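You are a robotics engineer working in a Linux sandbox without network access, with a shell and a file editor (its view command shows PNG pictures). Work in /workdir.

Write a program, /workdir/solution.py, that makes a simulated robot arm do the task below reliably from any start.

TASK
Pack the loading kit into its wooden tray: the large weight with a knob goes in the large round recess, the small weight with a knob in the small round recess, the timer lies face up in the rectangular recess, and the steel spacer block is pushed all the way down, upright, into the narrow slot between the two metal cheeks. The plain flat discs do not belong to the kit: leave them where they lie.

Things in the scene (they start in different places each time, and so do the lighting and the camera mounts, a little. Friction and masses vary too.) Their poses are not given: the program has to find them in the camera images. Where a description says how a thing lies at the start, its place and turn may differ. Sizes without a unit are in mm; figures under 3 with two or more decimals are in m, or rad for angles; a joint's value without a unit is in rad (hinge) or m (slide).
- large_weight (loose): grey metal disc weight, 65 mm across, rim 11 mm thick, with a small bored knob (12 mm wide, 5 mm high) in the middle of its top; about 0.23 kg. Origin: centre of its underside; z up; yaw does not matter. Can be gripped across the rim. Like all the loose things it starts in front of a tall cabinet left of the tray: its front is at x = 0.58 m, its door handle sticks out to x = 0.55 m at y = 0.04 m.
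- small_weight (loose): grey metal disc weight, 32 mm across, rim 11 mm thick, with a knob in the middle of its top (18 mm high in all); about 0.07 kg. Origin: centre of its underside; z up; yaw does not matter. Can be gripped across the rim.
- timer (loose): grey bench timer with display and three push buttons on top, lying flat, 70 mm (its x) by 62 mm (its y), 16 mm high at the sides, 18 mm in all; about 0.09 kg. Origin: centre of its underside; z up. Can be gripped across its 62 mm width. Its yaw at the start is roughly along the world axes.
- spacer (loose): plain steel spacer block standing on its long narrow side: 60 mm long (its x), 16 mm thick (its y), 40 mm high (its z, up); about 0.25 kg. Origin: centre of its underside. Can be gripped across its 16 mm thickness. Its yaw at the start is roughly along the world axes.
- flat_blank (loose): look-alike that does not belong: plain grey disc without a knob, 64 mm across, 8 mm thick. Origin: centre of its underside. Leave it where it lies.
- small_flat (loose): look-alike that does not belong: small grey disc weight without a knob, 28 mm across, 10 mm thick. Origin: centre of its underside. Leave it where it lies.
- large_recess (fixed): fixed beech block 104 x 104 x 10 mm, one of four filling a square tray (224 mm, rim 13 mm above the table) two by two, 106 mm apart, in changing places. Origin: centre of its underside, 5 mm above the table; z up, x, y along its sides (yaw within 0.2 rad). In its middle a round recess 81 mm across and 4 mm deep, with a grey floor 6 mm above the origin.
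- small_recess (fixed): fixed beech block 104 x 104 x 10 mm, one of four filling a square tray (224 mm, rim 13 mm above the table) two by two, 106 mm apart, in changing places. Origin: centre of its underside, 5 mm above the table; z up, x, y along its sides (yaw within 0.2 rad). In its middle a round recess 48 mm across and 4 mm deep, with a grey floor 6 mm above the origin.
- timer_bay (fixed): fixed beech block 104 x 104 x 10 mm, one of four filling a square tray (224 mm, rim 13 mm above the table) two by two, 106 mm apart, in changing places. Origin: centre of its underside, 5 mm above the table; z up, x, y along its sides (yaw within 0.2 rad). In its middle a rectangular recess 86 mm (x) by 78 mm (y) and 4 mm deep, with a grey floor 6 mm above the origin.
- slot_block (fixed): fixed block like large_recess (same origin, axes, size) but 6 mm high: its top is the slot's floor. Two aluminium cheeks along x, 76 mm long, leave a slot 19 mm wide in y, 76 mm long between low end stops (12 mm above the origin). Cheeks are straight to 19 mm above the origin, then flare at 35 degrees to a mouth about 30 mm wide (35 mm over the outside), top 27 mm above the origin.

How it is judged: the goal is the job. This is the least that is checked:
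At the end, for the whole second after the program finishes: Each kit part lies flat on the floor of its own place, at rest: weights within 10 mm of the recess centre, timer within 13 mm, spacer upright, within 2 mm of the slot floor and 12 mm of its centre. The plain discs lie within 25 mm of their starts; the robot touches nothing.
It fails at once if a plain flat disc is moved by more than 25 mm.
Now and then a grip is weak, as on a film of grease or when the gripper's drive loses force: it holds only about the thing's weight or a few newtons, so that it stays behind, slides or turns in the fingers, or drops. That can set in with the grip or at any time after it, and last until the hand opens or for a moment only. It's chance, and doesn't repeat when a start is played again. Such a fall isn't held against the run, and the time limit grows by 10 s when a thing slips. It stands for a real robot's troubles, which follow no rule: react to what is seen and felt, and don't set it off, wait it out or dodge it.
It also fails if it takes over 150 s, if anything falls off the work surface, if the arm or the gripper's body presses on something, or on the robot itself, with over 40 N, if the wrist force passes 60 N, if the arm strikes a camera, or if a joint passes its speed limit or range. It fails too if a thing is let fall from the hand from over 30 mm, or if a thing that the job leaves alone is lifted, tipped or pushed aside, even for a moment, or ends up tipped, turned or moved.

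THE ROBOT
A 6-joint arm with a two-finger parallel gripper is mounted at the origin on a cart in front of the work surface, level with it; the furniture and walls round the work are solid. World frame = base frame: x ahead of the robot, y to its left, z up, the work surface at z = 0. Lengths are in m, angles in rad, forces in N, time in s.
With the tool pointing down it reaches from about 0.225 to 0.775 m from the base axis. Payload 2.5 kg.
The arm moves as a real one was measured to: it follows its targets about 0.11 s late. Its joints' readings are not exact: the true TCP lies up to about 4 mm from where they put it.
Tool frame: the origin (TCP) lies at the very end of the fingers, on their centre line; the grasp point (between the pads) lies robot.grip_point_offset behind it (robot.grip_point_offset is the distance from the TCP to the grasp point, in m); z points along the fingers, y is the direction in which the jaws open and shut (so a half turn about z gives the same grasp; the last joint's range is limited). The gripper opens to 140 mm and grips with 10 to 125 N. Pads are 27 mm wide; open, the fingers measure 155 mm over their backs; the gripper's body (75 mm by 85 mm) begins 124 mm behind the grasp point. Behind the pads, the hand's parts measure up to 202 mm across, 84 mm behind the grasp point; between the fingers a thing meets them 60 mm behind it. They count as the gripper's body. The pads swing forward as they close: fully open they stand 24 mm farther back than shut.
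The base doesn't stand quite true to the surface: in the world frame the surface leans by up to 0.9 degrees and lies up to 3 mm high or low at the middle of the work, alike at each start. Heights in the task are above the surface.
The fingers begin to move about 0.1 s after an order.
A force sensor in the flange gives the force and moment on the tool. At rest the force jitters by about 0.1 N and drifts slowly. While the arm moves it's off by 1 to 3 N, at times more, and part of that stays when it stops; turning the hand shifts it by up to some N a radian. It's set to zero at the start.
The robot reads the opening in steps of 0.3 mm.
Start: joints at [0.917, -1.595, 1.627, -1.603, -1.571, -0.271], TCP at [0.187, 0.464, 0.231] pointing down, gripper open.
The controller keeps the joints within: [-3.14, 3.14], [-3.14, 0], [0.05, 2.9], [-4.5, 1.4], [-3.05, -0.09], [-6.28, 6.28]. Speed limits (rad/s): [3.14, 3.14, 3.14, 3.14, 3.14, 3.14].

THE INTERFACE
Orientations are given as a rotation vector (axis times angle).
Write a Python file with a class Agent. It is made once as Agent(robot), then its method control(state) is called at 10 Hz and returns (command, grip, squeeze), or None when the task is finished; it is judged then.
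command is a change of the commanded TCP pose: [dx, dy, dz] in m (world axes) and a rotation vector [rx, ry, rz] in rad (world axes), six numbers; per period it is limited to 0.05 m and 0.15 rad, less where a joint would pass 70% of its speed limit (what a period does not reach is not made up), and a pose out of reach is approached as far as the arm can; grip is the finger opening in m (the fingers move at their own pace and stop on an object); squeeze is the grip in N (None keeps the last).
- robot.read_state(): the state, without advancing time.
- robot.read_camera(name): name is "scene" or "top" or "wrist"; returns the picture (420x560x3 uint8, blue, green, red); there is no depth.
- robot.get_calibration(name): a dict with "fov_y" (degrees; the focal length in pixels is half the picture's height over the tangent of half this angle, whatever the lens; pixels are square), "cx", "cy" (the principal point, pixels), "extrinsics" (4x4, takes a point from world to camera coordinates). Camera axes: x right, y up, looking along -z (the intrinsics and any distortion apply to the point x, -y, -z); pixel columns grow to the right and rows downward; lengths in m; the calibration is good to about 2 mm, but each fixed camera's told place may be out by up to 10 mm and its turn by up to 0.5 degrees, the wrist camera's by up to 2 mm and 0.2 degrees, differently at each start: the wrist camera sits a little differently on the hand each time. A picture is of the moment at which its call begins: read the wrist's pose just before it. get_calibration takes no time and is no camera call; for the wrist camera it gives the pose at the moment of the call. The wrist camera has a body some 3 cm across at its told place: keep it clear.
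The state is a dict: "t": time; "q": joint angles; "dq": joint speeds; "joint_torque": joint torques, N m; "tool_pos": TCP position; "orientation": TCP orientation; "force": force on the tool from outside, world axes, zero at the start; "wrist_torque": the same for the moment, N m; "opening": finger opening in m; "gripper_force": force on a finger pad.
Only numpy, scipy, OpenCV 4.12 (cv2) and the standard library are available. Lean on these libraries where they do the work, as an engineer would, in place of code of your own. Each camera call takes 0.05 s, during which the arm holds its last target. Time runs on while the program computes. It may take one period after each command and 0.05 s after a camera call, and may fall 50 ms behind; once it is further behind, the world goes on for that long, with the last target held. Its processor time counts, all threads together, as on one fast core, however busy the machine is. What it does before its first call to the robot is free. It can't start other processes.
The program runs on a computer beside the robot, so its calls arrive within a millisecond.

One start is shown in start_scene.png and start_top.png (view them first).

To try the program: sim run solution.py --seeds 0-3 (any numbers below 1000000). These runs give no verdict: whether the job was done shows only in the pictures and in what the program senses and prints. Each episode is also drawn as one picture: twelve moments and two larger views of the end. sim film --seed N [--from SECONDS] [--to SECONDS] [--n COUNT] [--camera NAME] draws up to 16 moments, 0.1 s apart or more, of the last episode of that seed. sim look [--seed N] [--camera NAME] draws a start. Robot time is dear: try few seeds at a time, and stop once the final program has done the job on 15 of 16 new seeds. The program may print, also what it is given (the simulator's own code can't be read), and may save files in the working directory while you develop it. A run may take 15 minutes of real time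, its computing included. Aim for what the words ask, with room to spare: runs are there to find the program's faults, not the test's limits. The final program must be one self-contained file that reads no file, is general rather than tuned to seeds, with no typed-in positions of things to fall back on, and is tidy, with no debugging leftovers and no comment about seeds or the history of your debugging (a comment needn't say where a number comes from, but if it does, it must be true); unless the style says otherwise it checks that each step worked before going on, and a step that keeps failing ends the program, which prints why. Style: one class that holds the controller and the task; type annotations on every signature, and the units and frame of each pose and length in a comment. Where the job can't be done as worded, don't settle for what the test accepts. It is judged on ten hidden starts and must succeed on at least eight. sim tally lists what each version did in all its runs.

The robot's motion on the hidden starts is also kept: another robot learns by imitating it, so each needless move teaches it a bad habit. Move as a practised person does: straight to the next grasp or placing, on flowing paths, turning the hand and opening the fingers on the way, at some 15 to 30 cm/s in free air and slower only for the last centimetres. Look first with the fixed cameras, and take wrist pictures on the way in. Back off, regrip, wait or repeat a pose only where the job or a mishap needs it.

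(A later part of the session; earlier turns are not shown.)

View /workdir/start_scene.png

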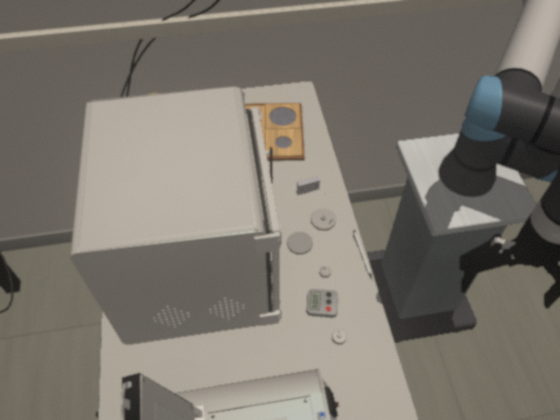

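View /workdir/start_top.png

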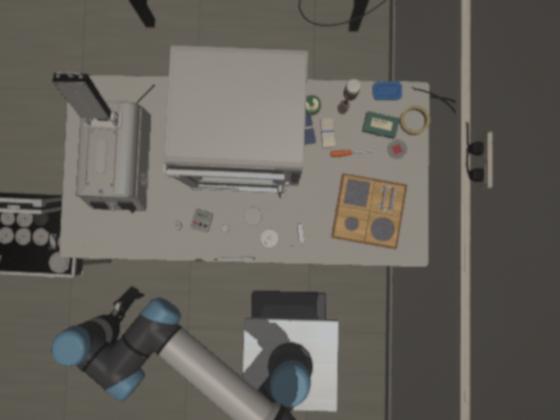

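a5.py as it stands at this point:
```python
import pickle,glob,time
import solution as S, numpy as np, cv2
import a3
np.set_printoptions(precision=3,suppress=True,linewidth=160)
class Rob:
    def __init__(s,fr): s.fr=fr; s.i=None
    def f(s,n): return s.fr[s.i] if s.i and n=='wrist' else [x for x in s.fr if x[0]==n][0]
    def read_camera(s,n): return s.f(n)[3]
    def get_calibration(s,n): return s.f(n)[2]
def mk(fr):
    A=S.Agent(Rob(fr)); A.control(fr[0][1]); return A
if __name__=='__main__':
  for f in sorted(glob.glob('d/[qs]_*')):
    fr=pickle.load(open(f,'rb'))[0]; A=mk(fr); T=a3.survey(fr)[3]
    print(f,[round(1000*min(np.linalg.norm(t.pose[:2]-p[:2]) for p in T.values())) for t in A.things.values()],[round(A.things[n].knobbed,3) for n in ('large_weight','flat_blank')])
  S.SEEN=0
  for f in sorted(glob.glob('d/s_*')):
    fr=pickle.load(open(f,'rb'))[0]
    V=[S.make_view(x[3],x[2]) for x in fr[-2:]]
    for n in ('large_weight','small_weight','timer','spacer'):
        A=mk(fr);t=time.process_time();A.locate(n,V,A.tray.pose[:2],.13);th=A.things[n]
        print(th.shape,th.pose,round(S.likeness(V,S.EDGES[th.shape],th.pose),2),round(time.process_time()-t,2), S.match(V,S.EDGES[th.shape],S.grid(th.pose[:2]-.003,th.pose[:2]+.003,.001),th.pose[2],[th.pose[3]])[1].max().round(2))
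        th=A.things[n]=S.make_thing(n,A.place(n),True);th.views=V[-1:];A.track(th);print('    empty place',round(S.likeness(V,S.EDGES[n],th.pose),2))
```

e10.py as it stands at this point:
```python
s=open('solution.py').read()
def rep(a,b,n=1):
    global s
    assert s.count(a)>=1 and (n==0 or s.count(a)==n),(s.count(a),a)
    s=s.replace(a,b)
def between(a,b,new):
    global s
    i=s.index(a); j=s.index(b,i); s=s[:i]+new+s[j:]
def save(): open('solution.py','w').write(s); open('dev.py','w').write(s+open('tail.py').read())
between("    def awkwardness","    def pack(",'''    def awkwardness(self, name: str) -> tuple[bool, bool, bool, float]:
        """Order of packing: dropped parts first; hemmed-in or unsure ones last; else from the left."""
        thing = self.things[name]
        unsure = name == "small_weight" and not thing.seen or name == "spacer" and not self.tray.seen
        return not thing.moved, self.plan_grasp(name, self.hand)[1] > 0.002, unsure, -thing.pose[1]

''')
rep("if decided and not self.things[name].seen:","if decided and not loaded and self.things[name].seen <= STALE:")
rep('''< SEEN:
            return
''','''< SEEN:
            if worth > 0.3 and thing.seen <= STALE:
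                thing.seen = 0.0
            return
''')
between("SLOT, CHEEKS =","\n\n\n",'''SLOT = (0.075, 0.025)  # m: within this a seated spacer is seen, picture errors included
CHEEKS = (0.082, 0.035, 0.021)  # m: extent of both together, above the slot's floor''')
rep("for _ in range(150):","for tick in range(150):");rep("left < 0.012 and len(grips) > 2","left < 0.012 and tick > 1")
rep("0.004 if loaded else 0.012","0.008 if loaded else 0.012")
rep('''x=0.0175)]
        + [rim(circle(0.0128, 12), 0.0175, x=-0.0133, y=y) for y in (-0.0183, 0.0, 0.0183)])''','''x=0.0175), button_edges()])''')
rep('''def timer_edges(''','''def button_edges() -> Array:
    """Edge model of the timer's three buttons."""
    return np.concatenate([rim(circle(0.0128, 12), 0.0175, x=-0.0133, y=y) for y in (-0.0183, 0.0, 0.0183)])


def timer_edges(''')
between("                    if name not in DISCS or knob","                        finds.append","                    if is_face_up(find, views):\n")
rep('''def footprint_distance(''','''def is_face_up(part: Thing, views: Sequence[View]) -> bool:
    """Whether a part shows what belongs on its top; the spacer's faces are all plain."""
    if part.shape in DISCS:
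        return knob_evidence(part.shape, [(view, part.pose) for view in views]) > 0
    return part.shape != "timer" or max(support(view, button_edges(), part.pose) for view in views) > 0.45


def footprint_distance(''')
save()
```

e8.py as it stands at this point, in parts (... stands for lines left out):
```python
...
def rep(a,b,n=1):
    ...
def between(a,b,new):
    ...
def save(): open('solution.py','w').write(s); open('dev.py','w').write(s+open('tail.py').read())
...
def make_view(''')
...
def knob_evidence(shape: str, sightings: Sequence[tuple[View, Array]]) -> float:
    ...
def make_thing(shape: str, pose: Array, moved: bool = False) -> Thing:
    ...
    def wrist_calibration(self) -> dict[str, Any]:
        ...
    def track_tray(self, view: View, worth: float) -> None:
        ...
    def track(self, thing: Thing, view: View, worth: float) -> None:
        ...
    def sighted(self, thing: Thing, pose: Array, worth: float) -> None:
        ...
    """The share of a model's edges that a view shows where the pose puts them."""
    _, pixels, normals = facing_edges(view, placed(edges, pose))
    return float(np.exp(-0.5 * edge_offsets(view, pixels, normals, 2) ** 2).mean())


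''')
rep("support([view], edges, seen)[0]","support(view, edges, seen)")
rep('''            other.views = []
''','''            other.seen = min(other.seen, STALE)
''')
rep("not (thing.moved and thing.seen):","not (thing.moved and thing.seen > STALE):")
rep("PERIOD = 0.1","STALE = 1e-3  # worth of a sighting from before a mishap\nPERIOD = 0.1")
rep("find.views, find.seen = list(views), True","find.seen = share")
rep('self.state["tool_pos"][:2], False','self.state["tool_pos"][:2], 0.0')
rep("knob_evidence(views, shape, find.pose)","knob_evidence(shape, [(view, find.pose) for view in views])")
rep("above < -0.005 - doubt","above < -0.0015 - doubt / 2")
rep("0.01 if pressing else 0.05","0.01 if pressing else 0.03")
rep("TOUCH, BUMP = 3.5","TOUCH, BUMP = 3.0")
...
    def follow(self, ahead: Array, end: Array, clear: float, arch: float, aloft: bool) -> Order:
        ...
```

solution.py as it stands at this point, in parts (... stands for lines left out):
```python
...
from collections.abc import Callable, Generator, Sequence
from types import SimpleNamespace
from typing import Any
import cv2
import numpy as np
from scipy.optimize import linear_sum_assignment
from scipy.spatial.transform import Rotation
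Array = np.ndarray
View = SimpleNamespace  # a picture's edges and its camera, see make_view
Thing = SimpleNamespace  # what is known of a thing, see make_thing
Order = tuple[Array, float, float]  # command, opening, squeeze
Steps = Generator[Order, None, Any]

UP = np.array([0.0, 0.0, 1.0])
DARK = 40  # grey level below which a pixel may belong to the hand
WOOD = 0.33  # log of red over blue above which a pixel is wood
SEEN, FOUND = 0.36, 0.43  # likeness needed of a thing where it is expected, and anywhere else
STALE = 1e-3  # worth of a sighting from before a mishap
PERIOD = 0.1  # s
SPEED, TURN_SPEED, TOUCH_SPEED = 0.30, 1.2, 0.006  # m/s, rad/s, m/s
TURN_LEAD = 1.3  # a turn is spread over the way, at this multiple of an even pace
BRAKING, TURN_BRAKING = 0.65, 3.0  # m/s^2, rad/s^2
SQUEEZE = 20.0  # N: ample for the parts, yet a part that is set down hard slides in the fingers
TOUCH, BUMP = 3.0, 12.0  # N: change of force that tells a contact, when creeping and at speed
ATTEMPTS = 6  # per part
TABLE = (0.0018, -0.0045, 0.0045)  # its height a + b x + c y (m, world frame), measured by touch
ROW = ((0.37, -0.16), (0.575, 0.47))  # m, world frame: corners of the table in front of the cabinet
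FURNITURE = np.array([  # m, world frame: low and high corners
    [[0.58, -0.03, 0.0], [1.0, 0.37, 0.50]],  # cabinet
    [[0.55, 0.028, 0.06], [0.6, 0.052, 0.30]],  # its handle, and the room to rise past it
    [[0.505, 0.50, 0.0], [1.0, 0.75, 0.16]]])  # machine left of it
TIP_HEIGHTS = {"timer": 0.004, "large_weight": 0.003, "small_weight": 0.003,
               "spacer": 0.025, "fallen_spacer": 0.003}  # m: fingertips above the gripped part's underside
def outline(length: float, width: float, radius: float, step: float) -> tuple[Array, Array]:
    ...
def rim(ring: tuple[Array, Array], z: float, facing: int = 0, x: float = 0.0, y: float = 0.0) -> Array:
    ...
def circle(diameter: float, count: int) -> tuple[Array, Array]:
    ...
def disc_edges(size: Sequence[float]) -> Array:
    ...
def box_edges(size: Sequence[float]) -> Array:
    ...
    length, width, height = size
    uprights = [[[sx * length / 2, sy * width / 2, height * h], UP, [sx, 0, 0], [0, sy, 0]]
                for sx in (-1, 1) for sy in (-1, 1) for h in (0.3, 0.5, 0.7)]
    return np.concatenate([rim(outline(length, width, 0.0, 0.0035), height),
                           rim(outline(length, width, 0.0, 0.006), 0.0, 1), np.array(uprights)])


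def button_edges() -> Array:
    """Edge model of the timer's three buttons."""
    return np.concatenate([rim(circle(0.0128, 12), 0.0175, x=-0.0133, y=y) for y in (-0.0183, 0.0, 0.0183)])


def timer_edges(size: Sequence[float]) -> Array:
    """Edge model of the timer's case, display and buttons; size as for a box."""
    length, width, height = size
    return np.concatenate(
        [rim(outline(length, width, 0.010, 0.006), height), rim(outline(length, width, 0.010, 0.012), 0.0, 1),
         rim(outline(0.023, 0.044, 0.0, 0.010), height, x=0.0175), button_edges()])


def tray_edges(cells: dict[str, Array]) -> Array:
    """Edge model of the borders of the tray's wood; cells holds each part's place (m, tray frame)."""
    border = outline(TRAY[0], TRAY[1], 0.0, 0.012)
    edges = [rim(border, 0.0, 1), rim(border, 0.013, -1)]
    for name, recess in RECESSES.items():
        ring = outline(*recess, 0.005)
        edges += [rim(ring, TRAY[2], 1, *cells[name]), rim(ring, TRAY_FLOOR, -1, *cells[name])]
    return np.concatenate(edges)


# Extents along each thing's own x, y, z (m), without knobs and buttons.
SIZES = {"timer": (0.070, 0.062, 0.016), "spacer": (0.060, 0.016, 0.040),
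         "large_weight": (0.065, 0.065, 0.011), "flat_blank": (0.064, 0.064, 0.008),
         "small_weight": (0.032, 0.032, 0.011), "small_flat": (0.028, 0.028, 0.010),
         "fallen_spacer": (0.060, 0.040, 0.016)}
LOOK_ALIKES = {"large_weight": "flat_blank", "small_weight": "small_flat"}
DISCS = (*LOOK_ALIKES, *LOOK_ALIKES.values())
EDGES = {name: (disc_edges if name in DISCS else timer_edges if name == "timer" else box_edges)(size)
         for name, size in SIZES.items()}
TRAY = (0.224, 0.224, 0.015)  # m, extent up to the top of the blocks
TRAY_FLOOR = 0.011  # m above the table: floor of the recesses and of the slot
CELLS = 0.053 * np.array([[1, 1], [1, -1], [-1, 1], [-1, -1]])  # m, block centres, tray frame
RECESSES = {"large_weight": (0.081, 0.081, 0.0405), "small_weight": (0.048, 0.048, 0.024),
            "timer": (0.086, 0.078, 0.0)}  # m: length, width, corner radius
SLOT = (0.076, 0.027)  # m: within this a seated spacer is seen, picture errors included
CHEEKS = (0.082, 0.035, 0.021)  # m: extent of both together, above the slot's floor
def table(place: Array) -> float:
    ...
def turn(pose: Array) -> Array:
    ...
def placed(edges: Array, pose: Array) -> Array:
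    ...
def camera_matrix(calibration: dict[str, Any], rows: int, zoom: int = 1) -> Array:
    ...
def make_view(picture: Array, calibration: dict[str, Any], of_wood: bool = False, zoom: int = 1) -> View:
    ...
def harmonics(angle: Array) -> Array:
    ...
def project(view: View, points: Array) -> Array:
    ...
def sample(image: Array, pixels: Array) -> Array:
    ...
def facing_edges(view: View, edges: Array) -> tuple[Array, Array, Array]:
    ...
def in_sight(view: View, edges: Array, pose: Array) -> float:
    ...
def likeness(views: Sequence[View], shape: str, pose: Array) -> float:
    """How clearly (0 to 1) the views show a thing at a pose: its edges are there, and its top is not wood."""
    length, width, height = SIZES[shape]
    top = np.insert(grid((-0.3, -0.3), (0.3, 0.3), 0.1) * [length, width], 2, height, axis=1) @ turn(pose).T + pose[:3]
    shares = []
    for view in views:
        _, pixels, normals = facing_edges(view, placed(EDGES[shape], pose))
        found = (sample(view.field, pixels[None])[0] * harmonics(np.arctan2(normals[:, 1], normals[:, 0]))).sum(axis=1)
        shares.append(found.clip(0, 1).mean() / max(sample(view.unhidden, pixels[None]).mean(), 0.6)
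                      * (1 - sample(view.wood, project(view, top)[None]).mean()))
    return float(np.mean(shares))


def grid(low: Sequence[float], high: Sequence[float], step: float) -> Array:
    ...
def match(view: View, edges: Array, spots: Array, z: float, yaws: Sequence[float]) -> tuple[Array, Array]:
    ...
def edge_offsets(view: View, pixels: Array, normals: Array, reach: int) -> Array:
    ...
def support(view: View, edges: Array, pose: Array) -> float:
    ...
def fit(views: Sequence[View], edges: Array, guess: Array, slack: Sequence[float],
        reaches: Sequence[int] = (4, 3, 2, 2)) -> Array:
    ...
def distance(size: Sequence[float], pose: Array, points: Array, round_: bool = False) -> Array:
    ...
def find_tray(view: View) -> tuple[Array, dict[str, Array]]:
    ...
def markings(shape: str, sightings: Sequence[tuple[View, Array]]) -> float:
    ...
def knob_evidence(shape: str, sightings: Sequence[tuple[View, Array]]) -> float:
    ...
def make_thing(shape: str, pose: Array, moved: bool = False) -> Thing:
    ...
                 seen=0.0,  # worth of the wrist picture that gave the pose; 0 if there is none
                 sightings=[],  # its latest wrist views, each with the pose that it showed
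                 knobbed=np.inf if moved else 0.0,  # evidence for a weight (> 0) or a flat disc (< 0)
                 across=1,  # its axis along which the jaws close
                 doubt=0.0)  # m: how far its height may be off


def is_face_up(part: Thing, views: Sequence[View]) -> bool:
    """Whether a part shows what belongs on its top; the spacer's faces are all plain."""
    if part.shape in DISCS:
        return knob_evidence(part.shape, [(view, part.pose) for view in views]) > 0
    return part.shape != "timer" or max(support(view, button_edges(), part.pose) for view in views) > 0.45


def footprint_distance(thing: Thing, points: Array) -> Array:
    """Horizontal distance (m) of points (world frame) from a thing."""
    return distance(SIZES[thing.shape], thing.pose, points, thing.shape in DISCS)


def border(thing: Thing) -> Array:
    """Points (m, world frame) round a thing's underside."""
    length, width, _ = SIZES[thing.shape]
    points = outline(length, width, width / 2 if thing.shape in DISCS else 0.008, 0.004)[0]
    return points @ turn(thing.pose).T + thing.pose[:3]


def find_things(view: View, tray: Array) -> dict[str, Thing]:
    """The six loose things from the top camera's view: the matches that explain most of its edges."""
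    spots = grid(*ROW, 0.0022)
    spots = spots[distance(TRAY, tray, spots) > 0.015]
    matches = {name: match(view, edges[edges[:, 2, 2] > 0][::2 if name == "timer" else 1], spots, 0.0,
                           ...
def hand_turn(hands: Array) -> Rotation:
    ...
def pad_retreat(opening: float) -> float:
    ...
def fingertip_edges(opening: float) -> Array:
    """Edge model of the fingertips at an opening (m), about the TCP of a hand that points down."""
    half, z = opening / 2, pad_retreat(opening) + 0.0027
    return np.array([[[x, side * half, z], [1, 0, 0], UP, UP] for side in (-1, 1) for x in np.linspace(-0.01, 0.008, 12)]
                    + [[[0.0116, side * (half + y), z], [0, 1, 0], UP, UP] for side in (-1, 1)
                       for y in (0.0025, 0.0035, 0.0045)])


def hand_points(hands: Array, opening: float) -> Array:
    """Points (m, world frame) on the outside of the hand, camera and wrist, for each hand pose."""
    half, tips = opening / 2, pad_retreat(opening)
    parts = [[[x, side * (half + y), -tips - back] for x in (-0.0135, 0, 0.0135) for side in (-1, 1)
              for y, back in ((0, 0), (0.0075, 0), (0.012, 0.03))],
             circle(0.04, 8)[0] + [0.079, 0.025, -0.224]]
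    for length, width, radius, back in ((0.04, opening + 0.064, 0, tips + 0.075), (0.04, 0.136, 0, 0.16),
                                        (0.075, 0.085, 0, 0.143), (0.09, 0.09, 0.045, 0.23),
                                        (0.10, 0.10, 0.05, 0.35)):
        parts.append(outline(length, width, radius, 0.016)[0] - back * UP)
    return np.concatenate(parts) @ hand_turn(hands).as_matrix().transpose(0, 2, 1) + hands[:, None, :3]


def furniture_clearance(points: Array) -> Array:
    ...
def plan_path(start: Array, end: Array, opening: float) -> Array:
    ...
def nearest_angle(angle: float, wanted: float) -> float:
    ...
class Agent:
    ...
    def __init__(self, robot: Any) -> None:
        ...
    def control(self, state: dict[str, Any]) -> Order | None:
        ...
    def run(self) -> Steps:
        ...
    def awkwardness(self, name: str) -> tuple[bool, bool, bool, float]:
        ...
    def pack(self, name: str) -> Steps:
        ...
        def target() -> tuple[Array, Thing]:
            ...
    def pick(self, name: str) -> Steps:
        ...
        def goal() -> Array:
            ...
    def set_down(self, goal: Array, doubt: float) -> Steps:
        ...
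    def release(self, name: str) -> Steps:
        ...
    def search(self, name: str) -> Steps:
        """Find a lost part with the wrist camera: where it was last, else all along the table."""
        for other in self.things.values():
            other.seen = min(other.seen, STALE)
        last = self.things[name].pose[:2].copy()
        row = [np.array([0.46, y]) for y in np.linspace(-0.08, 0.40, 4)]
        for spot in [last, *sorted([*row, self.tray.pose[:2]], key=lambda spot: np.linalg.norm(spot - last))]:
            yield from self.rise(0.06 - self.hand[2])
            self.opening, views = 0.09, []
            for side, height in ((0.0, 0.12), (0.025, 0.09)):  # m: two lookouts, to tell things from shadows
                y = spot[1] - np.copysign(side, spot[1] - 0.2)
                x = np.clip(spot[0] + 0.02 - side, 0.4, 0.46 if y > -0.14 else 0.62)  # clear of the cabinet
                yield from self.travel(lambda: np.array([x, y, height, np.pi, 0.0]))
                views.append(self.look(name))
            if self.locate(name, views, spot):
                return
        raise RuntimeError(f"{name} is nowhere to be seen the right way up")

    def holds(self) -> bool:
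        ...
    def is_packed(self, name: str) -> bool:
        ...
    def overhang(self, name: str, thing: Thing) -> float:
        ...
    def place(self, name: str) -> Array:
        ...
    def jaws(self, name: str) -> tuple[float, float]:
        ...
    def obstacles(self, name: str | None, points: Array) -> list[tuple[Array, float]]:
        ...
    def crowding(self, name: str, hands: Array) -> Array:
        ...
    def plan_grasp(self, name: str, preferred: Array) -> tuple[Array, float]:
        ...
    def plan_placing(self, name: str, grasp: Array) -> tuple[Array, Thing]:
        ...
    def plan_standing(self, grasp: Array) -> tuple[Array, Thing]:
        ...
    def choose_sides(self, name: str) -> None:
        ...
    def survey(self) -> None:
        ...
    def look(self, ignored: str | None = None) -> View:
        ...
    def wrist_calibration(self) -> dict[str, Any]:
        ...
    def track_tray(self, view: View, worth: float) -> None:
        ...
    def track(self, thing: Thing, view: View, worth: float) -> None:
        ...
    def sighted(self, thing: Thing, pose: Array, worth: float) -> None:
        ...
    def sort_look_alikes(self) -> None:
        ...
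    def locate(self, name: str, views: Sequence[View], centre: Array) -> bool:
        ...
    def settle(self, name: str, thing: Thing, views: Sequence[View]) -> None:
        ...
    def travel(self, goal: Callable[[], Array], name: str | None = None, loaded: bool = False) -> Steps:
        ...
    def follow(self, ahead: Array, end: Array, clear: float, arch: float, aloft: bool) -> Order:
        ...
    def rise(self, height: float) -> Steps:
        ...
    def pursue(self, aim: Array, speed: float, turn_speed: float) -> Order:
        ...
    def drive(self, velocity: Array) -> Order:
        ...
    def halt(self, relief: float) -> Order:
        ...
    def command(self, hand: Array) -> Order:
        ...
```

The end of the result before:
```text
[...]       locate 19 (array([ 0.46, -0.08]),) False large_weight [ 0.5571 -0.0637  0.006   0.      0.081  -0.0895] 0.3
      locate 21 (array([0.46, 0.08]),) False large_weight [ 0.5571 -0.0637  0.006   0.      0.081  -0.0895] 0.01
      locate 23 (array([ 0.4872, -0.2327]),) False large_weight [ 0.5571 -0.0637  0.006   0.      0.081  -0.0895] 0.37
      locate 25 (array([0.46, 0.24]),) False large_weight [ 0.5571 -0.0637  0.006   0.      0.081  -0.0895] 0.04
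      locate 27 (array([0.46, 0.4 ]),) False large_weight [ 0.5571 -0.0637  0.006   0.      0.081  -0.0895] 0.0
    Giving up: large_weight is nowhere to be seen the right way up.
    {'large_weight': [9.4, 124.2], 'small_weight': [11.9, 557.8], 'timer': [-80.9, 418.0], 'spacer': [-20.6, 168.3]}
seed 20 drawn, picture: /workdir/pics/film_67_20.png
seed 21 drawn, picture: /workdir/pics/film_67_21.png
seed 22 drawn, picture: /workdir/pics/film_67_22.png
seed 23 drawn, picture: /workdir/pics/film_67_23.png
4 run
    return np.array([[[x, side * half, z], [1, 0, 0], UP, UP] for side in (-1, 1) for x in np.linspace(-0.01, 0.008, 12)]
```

```bash
cd /workdir; python3 -c "
import pickle,cv2,numpy as np
L=lambda k:pickle.load(open(f'd/r_0.{k}.pkl','rb'))[0]
cv2.imwrite('w.png',np.vstack([np.hstack([L(k)[i][3] for i in r]) for k,r in ((5228,(15,16,-1)),(4873,(14,17,23)),(5106,(25,26,-2)))]))"; awk '$1>38.6 && $1<41.3' d/r_0.5106.txt | cut -c1-125
```

View /workdir/w.png

```text
38.61 pack/travel        [ 0.4726 -0.0486  0.0641  3.1665  0.    ] z0.0343 F[-0.  -0.6 -5.1] -4.6 o14.6 g22.6 c0.00
38.71 pack/travel        [ 0.4739 -0.0654  0.0746  3.1865  0.    ] z0.0490 F[-0.   0.4 -1.5] -2.4 o14.6 g22.6 c0.00
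38.81 pack/travel        [ 0.476  -0.0907  0.0811  3.2062  0.    ] z0.0629 F[-0.2  0.5 -0.6] -2.1 o14.6 g22.6 c0.00
38.91 pack/travel        [ 0.4783 -0.1206  0.0833  3.2062  0.    ] z0.0734 F[ 0.5  0.3 -0.6] -2.6 o14.6 g22.6 c0.00
39.01 pack/travel        [ 0.4807 -0.1505  0.0833  3.2062  0.    ] z0.0799 F[-0.5  0.4  0. ] -2.1 o14.6 g22.6 c0.00
39.11 pack/travel        [ 0.4831 -0.1804  0.0833  3.2062  0.    ] z0.0826 F[ 0.1 -1.  -0.3] -2.7 o14.6 g22.6 c0.00
39.21 pack/travel        [ 0.4855 -0.2103  0.0833  3.2062  0.    ] z0.0831 F[ 1.4 -0.2 -0.6] -3.6 o14.6 g22.6 c0.00
39.31 pack/travel        [ 0.4878 -0.2387  0.0833  3.2062  0.    ] z0.0831 F[-0.2  0.1 -0. ] -3.0 o14.6 g22.6 c0.00
39.41 pack/travel        [ 0.4896 -0.2606  0.0833  3.2062  0.    ] z0.0831 F[-0.8  0.1 -0.1] -3.1 o14.6 g22.6 c0.00
39.51 pack/travel        [ 0.4908 -0.276   0.0833  3.2062  0.    ] z0.0831 F[-0.3 -0.4 -0.7] -4.4 o14.6 g22.6 c0.00
39.61 pack/travel        [ 0.4915 -0.285   0.0748  3.2062  0.    ] z0.0830 F[-0.4 -0.6  0.2] -3.3 o14.6 g22.6 c0.00
39.71 pack/travel        [ 0.4917 -0.2867  0.0667  3.2062  0.    ] z0.0814 F[-0.1  0.5  1. ] -1.5 o14.6 g22.6 c0.00
39.81 pack/travel        [ 0.4918 -0.2877  0.0586  3.2077  0.    ] z0.0745 F[-0.  -0.4 -0. ] -2.6 o14.6 g22.6 c0.04
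39.96 pack/set_down/set_down [ 0.4918 -0.2877  0.0556  3.2077  0.    ] z0.0653 F[0.2 0.5 0.5] -1.5 o14.6 g22.6 c0.00
40.06 pack/set_down/set_down [ 0.4918 -0.2877  0.0526  3.2077  0.    ] z0.0592 F[ 0.4 -0.3  0.2] -1.8 o14.6 g22.6 c0.00
40.16 pack/set_down/set_down [ 0.4918 -0.2877  0.0496  3.2077  0.    ] z0.0554 F[ 0.9  0.9 -0.2] -2.2 o14.6 g22.6 c0.00
40.26 pack/set_down/set_down [ 0.4918 -0.2877  0.0466  3.2077  0.    ] z0.0523 F[ 0.5  0.3 -1. ] -3.0 o14.6 g22.6 c0.00
40.36 pack/set_down/set_down [ 0.4918 -0.2877  0.0436  3.2077  0.    ] z0.0494 F[ 1.   0.2 -0.5] -2.5 o14.6 g22.6 c0.00
40.46 pack/set_down/set_down [ 0.4918 -0.2877  0.0406  3.2077  0.    ] z0.0464 F[ 1.  -0.3 -0.3] -2.3 o14.6 g22.6 c0.00
40.56 pack/set_down/set_down [ 0.4918 -0.2877  0.0377  3.2077  0.    ] z0.0434 F[1.1 0.2 0.1] -1.9 o14.6 g22.6 c0.00
40.66 pack/set_down/set_down [ 0.4918 -0.2877  0.0365  3.2077  0.    ] z0.0404 F[ 0.3 -0.  -0.8] -2.8 o14.6 g22.6 c0.00
40.76 pack/set_down/set_down [ 0.4918 -0.2877  0.0359  3.2077  0.    ] z0.0378 F[ 1.1  0.2 -1.3] -3.3 o14.6 g22.6 c0.00
40.86 pack/set_down/set_down [ 0.4918 -0.2876  0.037   3.2077  0.    ] z0.0368 F[-1.   1.8 10.2] 8.2 o14.6 g23.6 c0.00
40.96 pack/release       [ 0.4918 -0.2876  0.037   3.2077  0.    ] z0.0368 F[-0.7  2.   8.8] 6.8 o14.6 g23.5 c0.00
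41.06 pack/release       [ 0.4918 -0.2876  0.037   3.2077  0.    ] z0.0369 F[0.4 0.4 2. ] 0.0 o14.6 g22.9 c0.00
41.16 pack/rise          [ 0.4918 -0.2876  0.0454  3.2077  0.    ] z0.0370 F[0.4 0.3 2.2] 0.1 o30.8 g0.0 c0.00
41.26 pack/rise          [ 0.4918 -0.2876  0.0623  3.2077  0.    ] z0.0385 F[0.6 0.2 1.9] -0.1 o30.8 g0.0 c0.00
```

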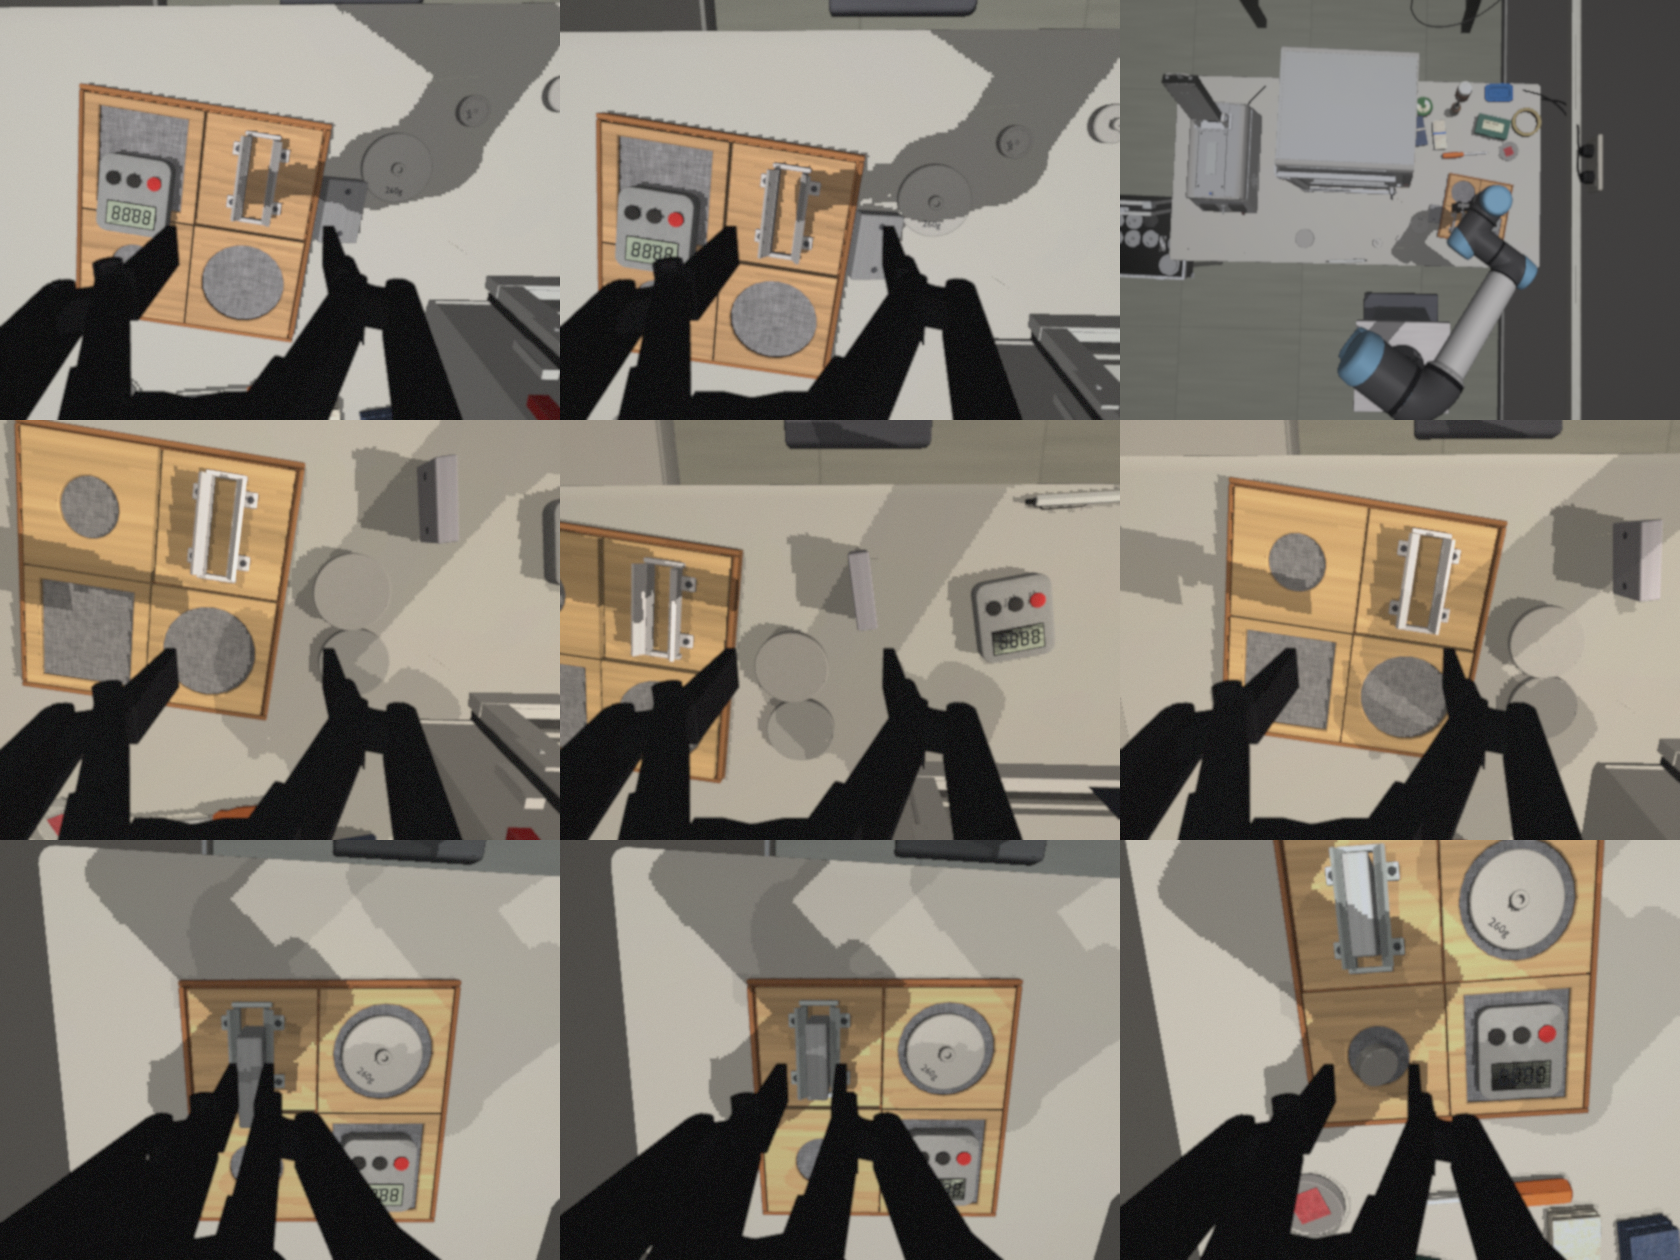

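```bash
cd /workdir; python3 -c "
import pickle,cv2,numpy as np
L=lambda k:pickle.load(open(f'd/r_0.{k}.pkl','rb'))[0]
cv2.imwrite('w.png',np.vstack([np.hstack([L(k)[i][3] for i in r]) for k,r in ((5228,(9,10,11)),(5228,(12,13,14)))]))"; grep -e timer -e tray d/r_0.5228.txt | head -30; awk '$1>9.9 && $1<11.6' d/r_0.5228.txt | cut -c1-125
```

View /workdir/w.png

```text
      #2 timer [ 0.5182  0.1768  0.0003 -0.0421] w0.025/0.000 d[ -8.  -13.   77.9] k0.000
      #4 timer [ 0.5182  0.178   0.0003 -0.0379] w0.062/0.025 d[0.  1.2 4.2] k0.000
      #5 timer [ 0.5183  0.1784  0.0003 -0.0503] w0.320/0.062 d[  0.1   0.4 -12.4] k0.000
      #8 tray [ 0.5334 -0.2379 -0.0017 -0.1622] w0.045/0.000 d[0.8 3.9 5.6] k0.000
      #9 tray [ 0.5331 -0.2373 -0.0017 -0.1613] w0.407/0.045 d[-0.3  0.6  0.9] k0.000
      #10 tray [ 0.5332 -0.2373 -0.0017 -0.1615] w0.304/0.407 d[ 0.1  0.  -0.2] k0.000
      #12 tray [ 0.5331 -0.2376 -0.0017 -0.1625] w0.171/0.304 d[-0.1 -0.2 -0.9] k0.000
      #13 timer [ 0.474  -0.2815  0.0094  2.9834] w0.118/0.000 d[ 1.7 -0.4  3.4] kinf
      #13 tray [ 0.5328 -0.2377 -0.0017 -0.1626] w0.160/0.304 d[-0.4 -0.3 -1.1] k0.000
      #15 timer [ 0.4746 -0.2809  0.0094  2.9728] w0.108/0.001 d[  0.6   0.6 -10.6] kinf
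      #15 tray [ 0.533  -0.2374 -0.0017 -0.1612] w0.371/0.304 d[-0.2 -0.1  0.3] k0.000
      #16 tray [ 0.5334 -0.2374 -0.0017 -0.1621] w0.285/0.371 d[ 0.3 -0.  -0.9] k0.000
      #17 tray [ 0.5328 -0.2376 -0.0017 -0.1613] w0.496/0.285 d[-0.6 -0.1  0.8] k0.000
      #18 tray [ 0.533  -0.2375 -0.0017 -0.1611] w0.453/0.496 d[0.2 0.1 0.2] k0.000
      #19 tray [ 0.5311 -0.2352 -0.0016 -0.1606] w0.246/0.453 d[-1.9  2.4  0.6] k0.000
      #20 timer [ 0.4741 -0.2809  0.0094  2.9649] w0.146/0.001 d[-0.5 -0.1 -7.9] kinf
      #20 tray [ 0.5328 -0.237  -0.0017 -0.1612] w0.439/0.453 d[-0.2  0.5 -0.1] k0.000
      #21 tray [ 0.5329 -0.2371 -0.0017 -0.1611] w0.374/0.439 d[ 0.1 -0.1  0.2] k0.000
      #22 tray [ 0.5313 -0.2349 -0.0016 -0.16  ] w0.184/0.374 d[-1.6  2.2  1.1] k0.000
      #23 timer [ 0.4743 -0.281   0.0094  2.9884] w0.195/0.001 d[ 0.2 -0.  23.5] kinf
      #23 tray [ 0.5331 -0.2368 -0.0017 -0.1616] w0.357/0.374 d[ 0.2  0.3 -0.6] k0.000
      #24 tray [ 0.5335 -0.237  -0.0017 -0.162 ] w0.278/0.357 d[ 0.3 -0.2 -0.4] k0.000
      #25 tray [ 0.5328 -0.2375 -0.0017 -0.1611] w0.520/0.278 d[-0.7 -0.6  0.9] k0.000
      #26 tray [ 0.533  -0.2375 -0.0017 -0.1608] w0.451/0.520 d[0.2 0.  0.3] k0.000
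      #27 tray [ 0.531  -0.2351 -0.0016 -0.1609] w0.220/0.451 d[-2.   2.4 -0.1] k0.000
      #28 timer [ 0.4742 -0.2811  0.0094  2.9702] w0.146/0.001 d[ -0.1  -0.1 -18.2] kinf
      #28 tray [ 0.5328 -0.237  -0.0017 -0.1613] w0.429/0.451 d[-0.1  0.5 -0.5] k0.000
      #29 tray [ 0.5329 -0.2371 -0.0017 -0.1611] w0.375/0.429 d[ 0.1 -0.1  0.3] k0.000
      #30 tray [ 0.5328 -0.2375 -0.0017 -0.1612] w0.414/0.375 d[-0.1 -0.4 -0.1] k0.000
      #31 tray [ 0.533  -0.2375 -0.0017 -0.1612] w0.450/0.414 d[ 0.2 -0.  -0. ] k0.000
9.98 pack/set_down/set_down [ 0.4724 -0.2811  0.0112  2.9801 -0.    ] z0.0125 F[ 0.3  0.5 -1.1] -1.3 o61.0 g20.3 c0.00
10.08 pack/set_down/set_down [ 0.4724 -0.2811  0.0106  2.9801 -0.    ] z0.0117 F[-0.   0.7 -0.5] -0.6 o61.0 g20.3 c0.00
10.18 pack/set_down/set_down [ 0.4724 -0.2811  0.01    2.9801 -0.    ] z0.0111 F[-0.1  0.3 -0.3] -0.4 o61.0 g20.3 c0.00
10.28 pack/set_down/set_down [ 0.4724 -0.2811  0.0094  2.9801 -0.    ] z0.0105 F[-0.3  0.6 -0.7] -0.9 o61.0 g20.3 c0.00
10.38 pack/set_down/set_down [ 0.4724 -0.2811  0.0088  2.9801 -0.    ] z0.0099 F[-0.1  0.5 -0.1] -0.2 o61.0 g20.4 c0.00
10.48 pack/set_down/set_down [ 0.4725 -0.2812  0.0099  2.9801 -0.    ] z0.0097 F[-2.   1.7  8.6] 8.5 o61.0 g21.0 c0.00
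10.58 pack/release       [ 0.4725 -0.2812  0.0099  2.9801 -0.    ] z0.0097 F[-1.9  1.6  7.4] 7.3 o61.0 g21.0 c0.00
10.68 pack/release       [ 0.4725 -0.2812  0.0099  2.9801 -0.    ] z0.0099 F[-0.2 -0.2  1.1] 0.9 o61.0 g20.4 c0.00
10.78 pack/rise          [ 0.4725 -0.2812  0.0183  2.9801 -0.    ] z0.0099 F[0.2 0.2 0.7] 0.5 o76.6 g0.0 c0.00
10.88 pack/rise          [ 0.4725 -0.2812  0.0352  2.9801 -0.    ] z0.0114 F[ 0.3 -0.2 -0.7] -0.9 o77.0 g0.0 c0.00
10.98 pack/rise          [ 0.4725 -0.2812  0.0552  2.9801 -0.    ] z0.0199 F[-1.2  0.7 -1. ] -1.1 o77.0 g0.0 c0.00
11.08 pack/rise          [ 0.4725 -0.2812  0.0752  2.9801 -0.    ] z0.0357 F[-0.4 -0.5  0.2] 0.0 o77.0 g0.0 c0.00
11.18 pack/pick/travel   [ 0.4723 -0.2727  0.0891  3.0001 -0.    ] z0.0550 F[-0.2 -1.  -0.5] -0.7 o77.0 g0.0 c0.05
11.33 pack/pick/travel   [ 0.472  -0.2558  0.099   3.0201 -0.    ] z0.0765 F[-0.1 -0.3 -0.6] -1.3 o77.0 g0.0 c0.00
11.43 pack/pick/travel   [ 0.4715 -0.2305  0.105   3.0401 -0.    ] z0.0883 F[-0.4 -0.5  0.3] -0.2 o54.6 g0.0 c0.00
11.53 pack/pick/travel   [ 0.471  -0.2005  0.1067  3.0601 -0.    ] z0.0980 F[0.2 0.4 0.1] -0.3 o31.9 g0.0 c0.00
```

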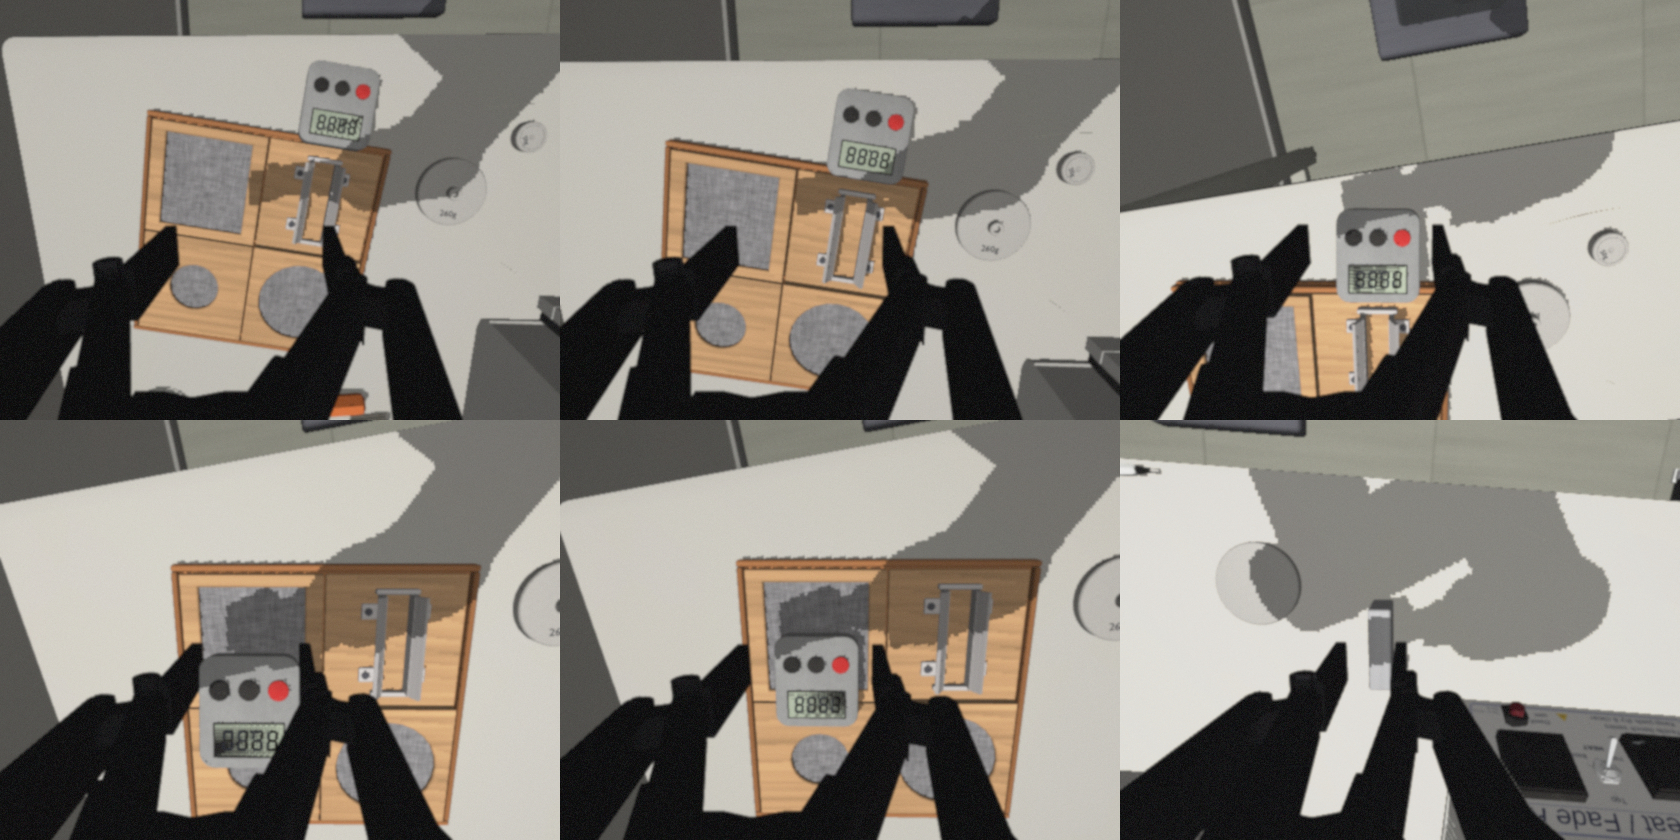

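```bash
cd /workdir; cat ed.py - > e12.py <<'E'
rep('''    shares = []
    for view in views:''','''    if shape == "timer":  # its buttons also match half a turn off, but then the red one is on the wrong side
        buttons = BUTTONS @ turn(pose).T + pose[:3]
        if not any(sample(view.wood, project(view, buttons)[None]).tolist() == [[0, 0, 1]] for view in views):
            return 0.0
    shares = []
    for view in views:''')
between("def button_edges(","def timer_edges(","")
rep("x=0.0175), button_edges()])","x=0.0175)]\n        + [rim(circle(0.0128, 12), z, x=x, y=y) for x, y, z in BUTTONS])")
rep("LOOK_ALIKES = {","BUTTONS = np.array([[-0.0133, y, 0.0175] for y in (-0.0183, 0.0, 0.0183)])  # m, timer's frame; the last is red\nLOOK_ALIKES = {")
rep("above which a pixel is wood","above which a pixel is wood, or red")
between("def is_face_up(","def footprint_distance",'''def is_face_up(part: Thing, views: Sequence[View]) -> bool:
    """Whether a part's top has the fine dark marks it should: a weight's lettering, a fallen spacer's bores."""
    if part.shape in ("timer", "spacer"):
        return True
    length, width, height = SIZES[part.shape]
    spots = grid((-length / 2, -width / 2), (length / 2, width / 2), 0.0007)
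    top = np.insert(spots, 2, height, axis=1) @ turn(part.pose).T + part.pose[:3]
    top = top[distance(SIZES[part.shape], np.zeros(6), spots, part.shape in DISCS) < -0.0045]
    darkness = []
    for view in views:
        filled = cv2.morphologyEx(view.plane, cv2.MORPH_CLOSE, np.ones((7, 7), np.uint8))
        marks = cv2.dilate((1 - view.plane / (filled + 1e-3)) * view.unhidden, np.ones((2, 2), np.uint8))
        darkness.append(sample(marks, project(view, top)[None]))
    marked = (np.min(darkness, axis=0) > 0.07).mean()
    part.marked = marked
    return marked > 0.02 if part.shape in DISCS else 0.003 < marked < 0.08


''')
rep('''            self.opening, views = 0.09, []
            for side, height in ((0.0, 0.12), (0.025, 0.09)):  # m: two lookouts, to tell things from shadows
''','''            views = []
            # Two lookouts (m), with the shadows and the fingers in different places.
            for side, height, opening in ((0.0, 0.12, 0.09), (0.025, 0.09, 0.14)):
                self.opening = opening
''')
between("    return np.array([[[x, side * half","def hand_points",'''    faces = [[[x, side * half, z], [1, 0, 0], UP, UP] for side in (-1, 1) for x in np.linspace(-0.01, 0.008, 12)]
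    flanks = [[[0.0116, side * (half + y), z], [0, 1, 0], UP, UP] for side in (-1, 1) for y in (0.0025, 0.0035, 0.0045)]
    return np.array(faces + flanks)


''')
save()
E
python3 e12.py; cat > a7.py <<'E'
from a5 import *
f0=S.is_face_up
cases=[(4973,(7,8),'large_weight',(.38,.246),'FLIP'),(4973,(6,8),'large_weight',(.38,.246),'FLIP'),(4973,(20,21),'small_weight',(.46,-.07),'FLIP'),(4873,(13,14),'large_weight',(.53,-.166),'FLIP'),(4873,(16,17),'large_weight',(.55,-.06),'FLIP'),(4873,(22,23),'large_weight',(.5,-.1),'FLIP'),(5106,(28,29),'small_weight',(.5,-.08),'FLIP?'),
(4873,(7,8),'large_weight',(.49,.2),''),(5106,(13,14),'large_weight',(.46,.056),''),(4884,(24,25),'large_weight',(.46,.09),''),(4854,(7,8),'large_weight',(.5,-.08),''),(5228,(15,16),'large_weight',(.48,-.05),''),
(4884,(29,30),'small_weight',(.516,-.2),''),(4854,(33,34),'small_weight',(.495,-.116),''),(5006,(27,28),'small_weight',(.456,-.3),''),
(5228,(9,10),'timer',(.4665,-.2255),''),(5228,(15,16),'timer',(.4665,-.2255),''),(4854,(38,39),'timer',(.478,.008),''),(4884,(8,9),'timer',(.45,-.336),''),
(5228,(15,16),'spacer',(.489,-.171),''),(5228,(17,18),'spacer',(.533,-.237),'none'),(4854,(19,20),'spacer',(.495,-.277),''),(4884,(14,15),'spacer',(.45,-.187),''),(5106,(18,19),'spacer',(.469,0),''),(4854,(23,24),'spacer',(.47,-.12),'')]
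for k,ii,n,c,lab in cases:
    fr=pickle.load(open(f'd/r_0.{k}.pkl','rb'))[0];o=[]
    for strict in (0,1):
        S.is_face_up=f0 if strict else lambda p,v:(f0(p,v) or True)
        A=mk(fr);V=[]
        for i in ii: A.robot.i=i;V.append(A.look(n))
        r=A.locate(n,V,np.array(c));t=A.things[n]
        o.append(f"{t.shape} {t.pose[:4]} L{t.seen:.2f} m{getattr(t,'marked',-1):.3f}" if r else 'not found')
    print(k,lab,' | '.join(o))
E
OMP_NUM_THREADS=1 python3 a7.py
```

```text
[0.5065 0.5032 0.0147] [ 0.6824  0.8584  0.2992 -1.4781 -0.3058  0.4576]
[0.538  0.5086 0.1181] [  6.1084  -4.3934 -13.9431   1.4099   6.9869  -1.8932]
4973 FLIP large_weight [0.382 0.246 0.001 0.   ] L0.74 m0.000 | not found
4973 FLIP large_weight [ 0.381  0.246  0.001 -0.   ] L0.77 m0.000 | not found
4973 FLIP small_weight [ 0.463 -0.071 -0.001 -0.   ] L0.62 m0.020 | not found
4873 FLIP large_weight [ 0.495 -0.063 -0.001  0.   ] L0.69 m0.000 | not found
4873 FLIP large_weight [ 0.497 -0.065 -0.001 -0.   ] L0.74 m0.000 | not found
4873 FLIP large_weight [ 0.496 -0.063 -0.001 -0.   ] L0.70 m0.000 | not found
5106 FLIP? small_weight [ 0.468  0.005 -0.    -0.   ] L0.58 m0.038 | small_weight [ 0.468  0.005 -0.    -0.   ] L0.58 m0.038
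4873  large_weight [ 0.494  0.219  0.001 -0.   ] L0.69 m0.102 | large_weight [ 0.494  0.219  0.001 -0.   ] L0.69 m0.102
5106  large_weight [0.457 0.15  0.007 0.   ] L0.61 m0.001 | large_weight [0.454 0.09  0.    0.   ] L0.59 m0.080
4884  large_weight [0.446 0.128 0.007 0.   ] L0.70 m0.108 | large_weight [0.446 0.128 0.007 0.   ] L0.70 m0.108
4854  large_weight [ 0.485 -0.022  0.001 -0.   ] L0.71 m0.057 | large_weight [ 0.485 -0.022  0.001 -0.   ] L0.71 m0.057
5228  large_weight [ 0.48  -0.048 -0.001  0.   ] L0.67 m0.061 | large_weight [ 0.48  -0.048 -0.001  0.   ] L0.67 m0.061
4884  small_weight [ 0.515 -0.139 -0.001 -0.   ] L0.78 m0.230 | small_weight [ 0.515 -0.139 -0.001 -0.   ] L0.78 m0.230
4854  small_weight [ 0.528 -0.126 -0.001  0.   ] L0.69 m0.211 | small_weight [ 0.528 -0.126 -0.001  0.   ] L0.69 m0.211
5006  small_weight [ 0.452 -0.278  0.011  0.   ] L0.48 m0.223 | small_weight [ 0.452 -0.278  0.011  0.   ] L0.48 m0.223
5228  timer [ 0.404 -0.16   0.003  6.105] L0.65 m-1.000 | timer [ 0.404 -0.16   0.003  6.105] L0.65 m-1.000
5228  timer [ 0.502 -0.284  0.011  6.132] L0.68 m-1.000 | timer [ 0.502 -0.284  0.011  6.132] L0.68 m-1.000
4854  timer [0.485 0.052 0.001 0.152] L0.67 m-1.000 | timer [0.485 0.052 0.001 0.152] L0.67 m-1.000
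4884  timer [ 0.448 -0.332  0.011  6.058] L0.72 m-1.000 | timer [ 0.448 -0.332  0.011  6.058] L0.72 m-1.000
5228  fallen_spacer [ 0.448 -0.277  0.011  1.416] L0.53 m0.024 | fallen_spacer [ 0.448 -0.277  0.011  1.416] L0.53 m0.024
5228 none fallen_spacer [ 0.488 -0.285  0.011  1.414] L0.56 m0.107 | fallen_spacer [ 0.448 -0.28   0.011  1.415] L0.44 m0.012
4854  fallen_spacer [ 0.496 -0.247  0.011  3.008] L0.56 m0.060 | fallen_spacer [ 0.496 -0.247  0.011  3.008] L0.56 m0.060
4884  fallen_spacer [ 0.488 -0.144 -0.001  0.18 ] L0.58 m0.067 | fallen_spacer [ 0.488 -0.144 -0.001  0.18 ] L0.58 m0.067
5106  fallen_spacer [ 0.482  0.01  -0.     0.3  ] L0.49 m0.063 | fallen_spacer [ 0.482  0.01  -0.     0.3  ] L0.49 m0.063
4854  fallen_spacer [ 0.478 -0.12  -0.001  0.018] L0.66 m0.066 | fallen_spacer [ 0.478 -0.12  -0.001  0.018] L0.66 m0.066
```

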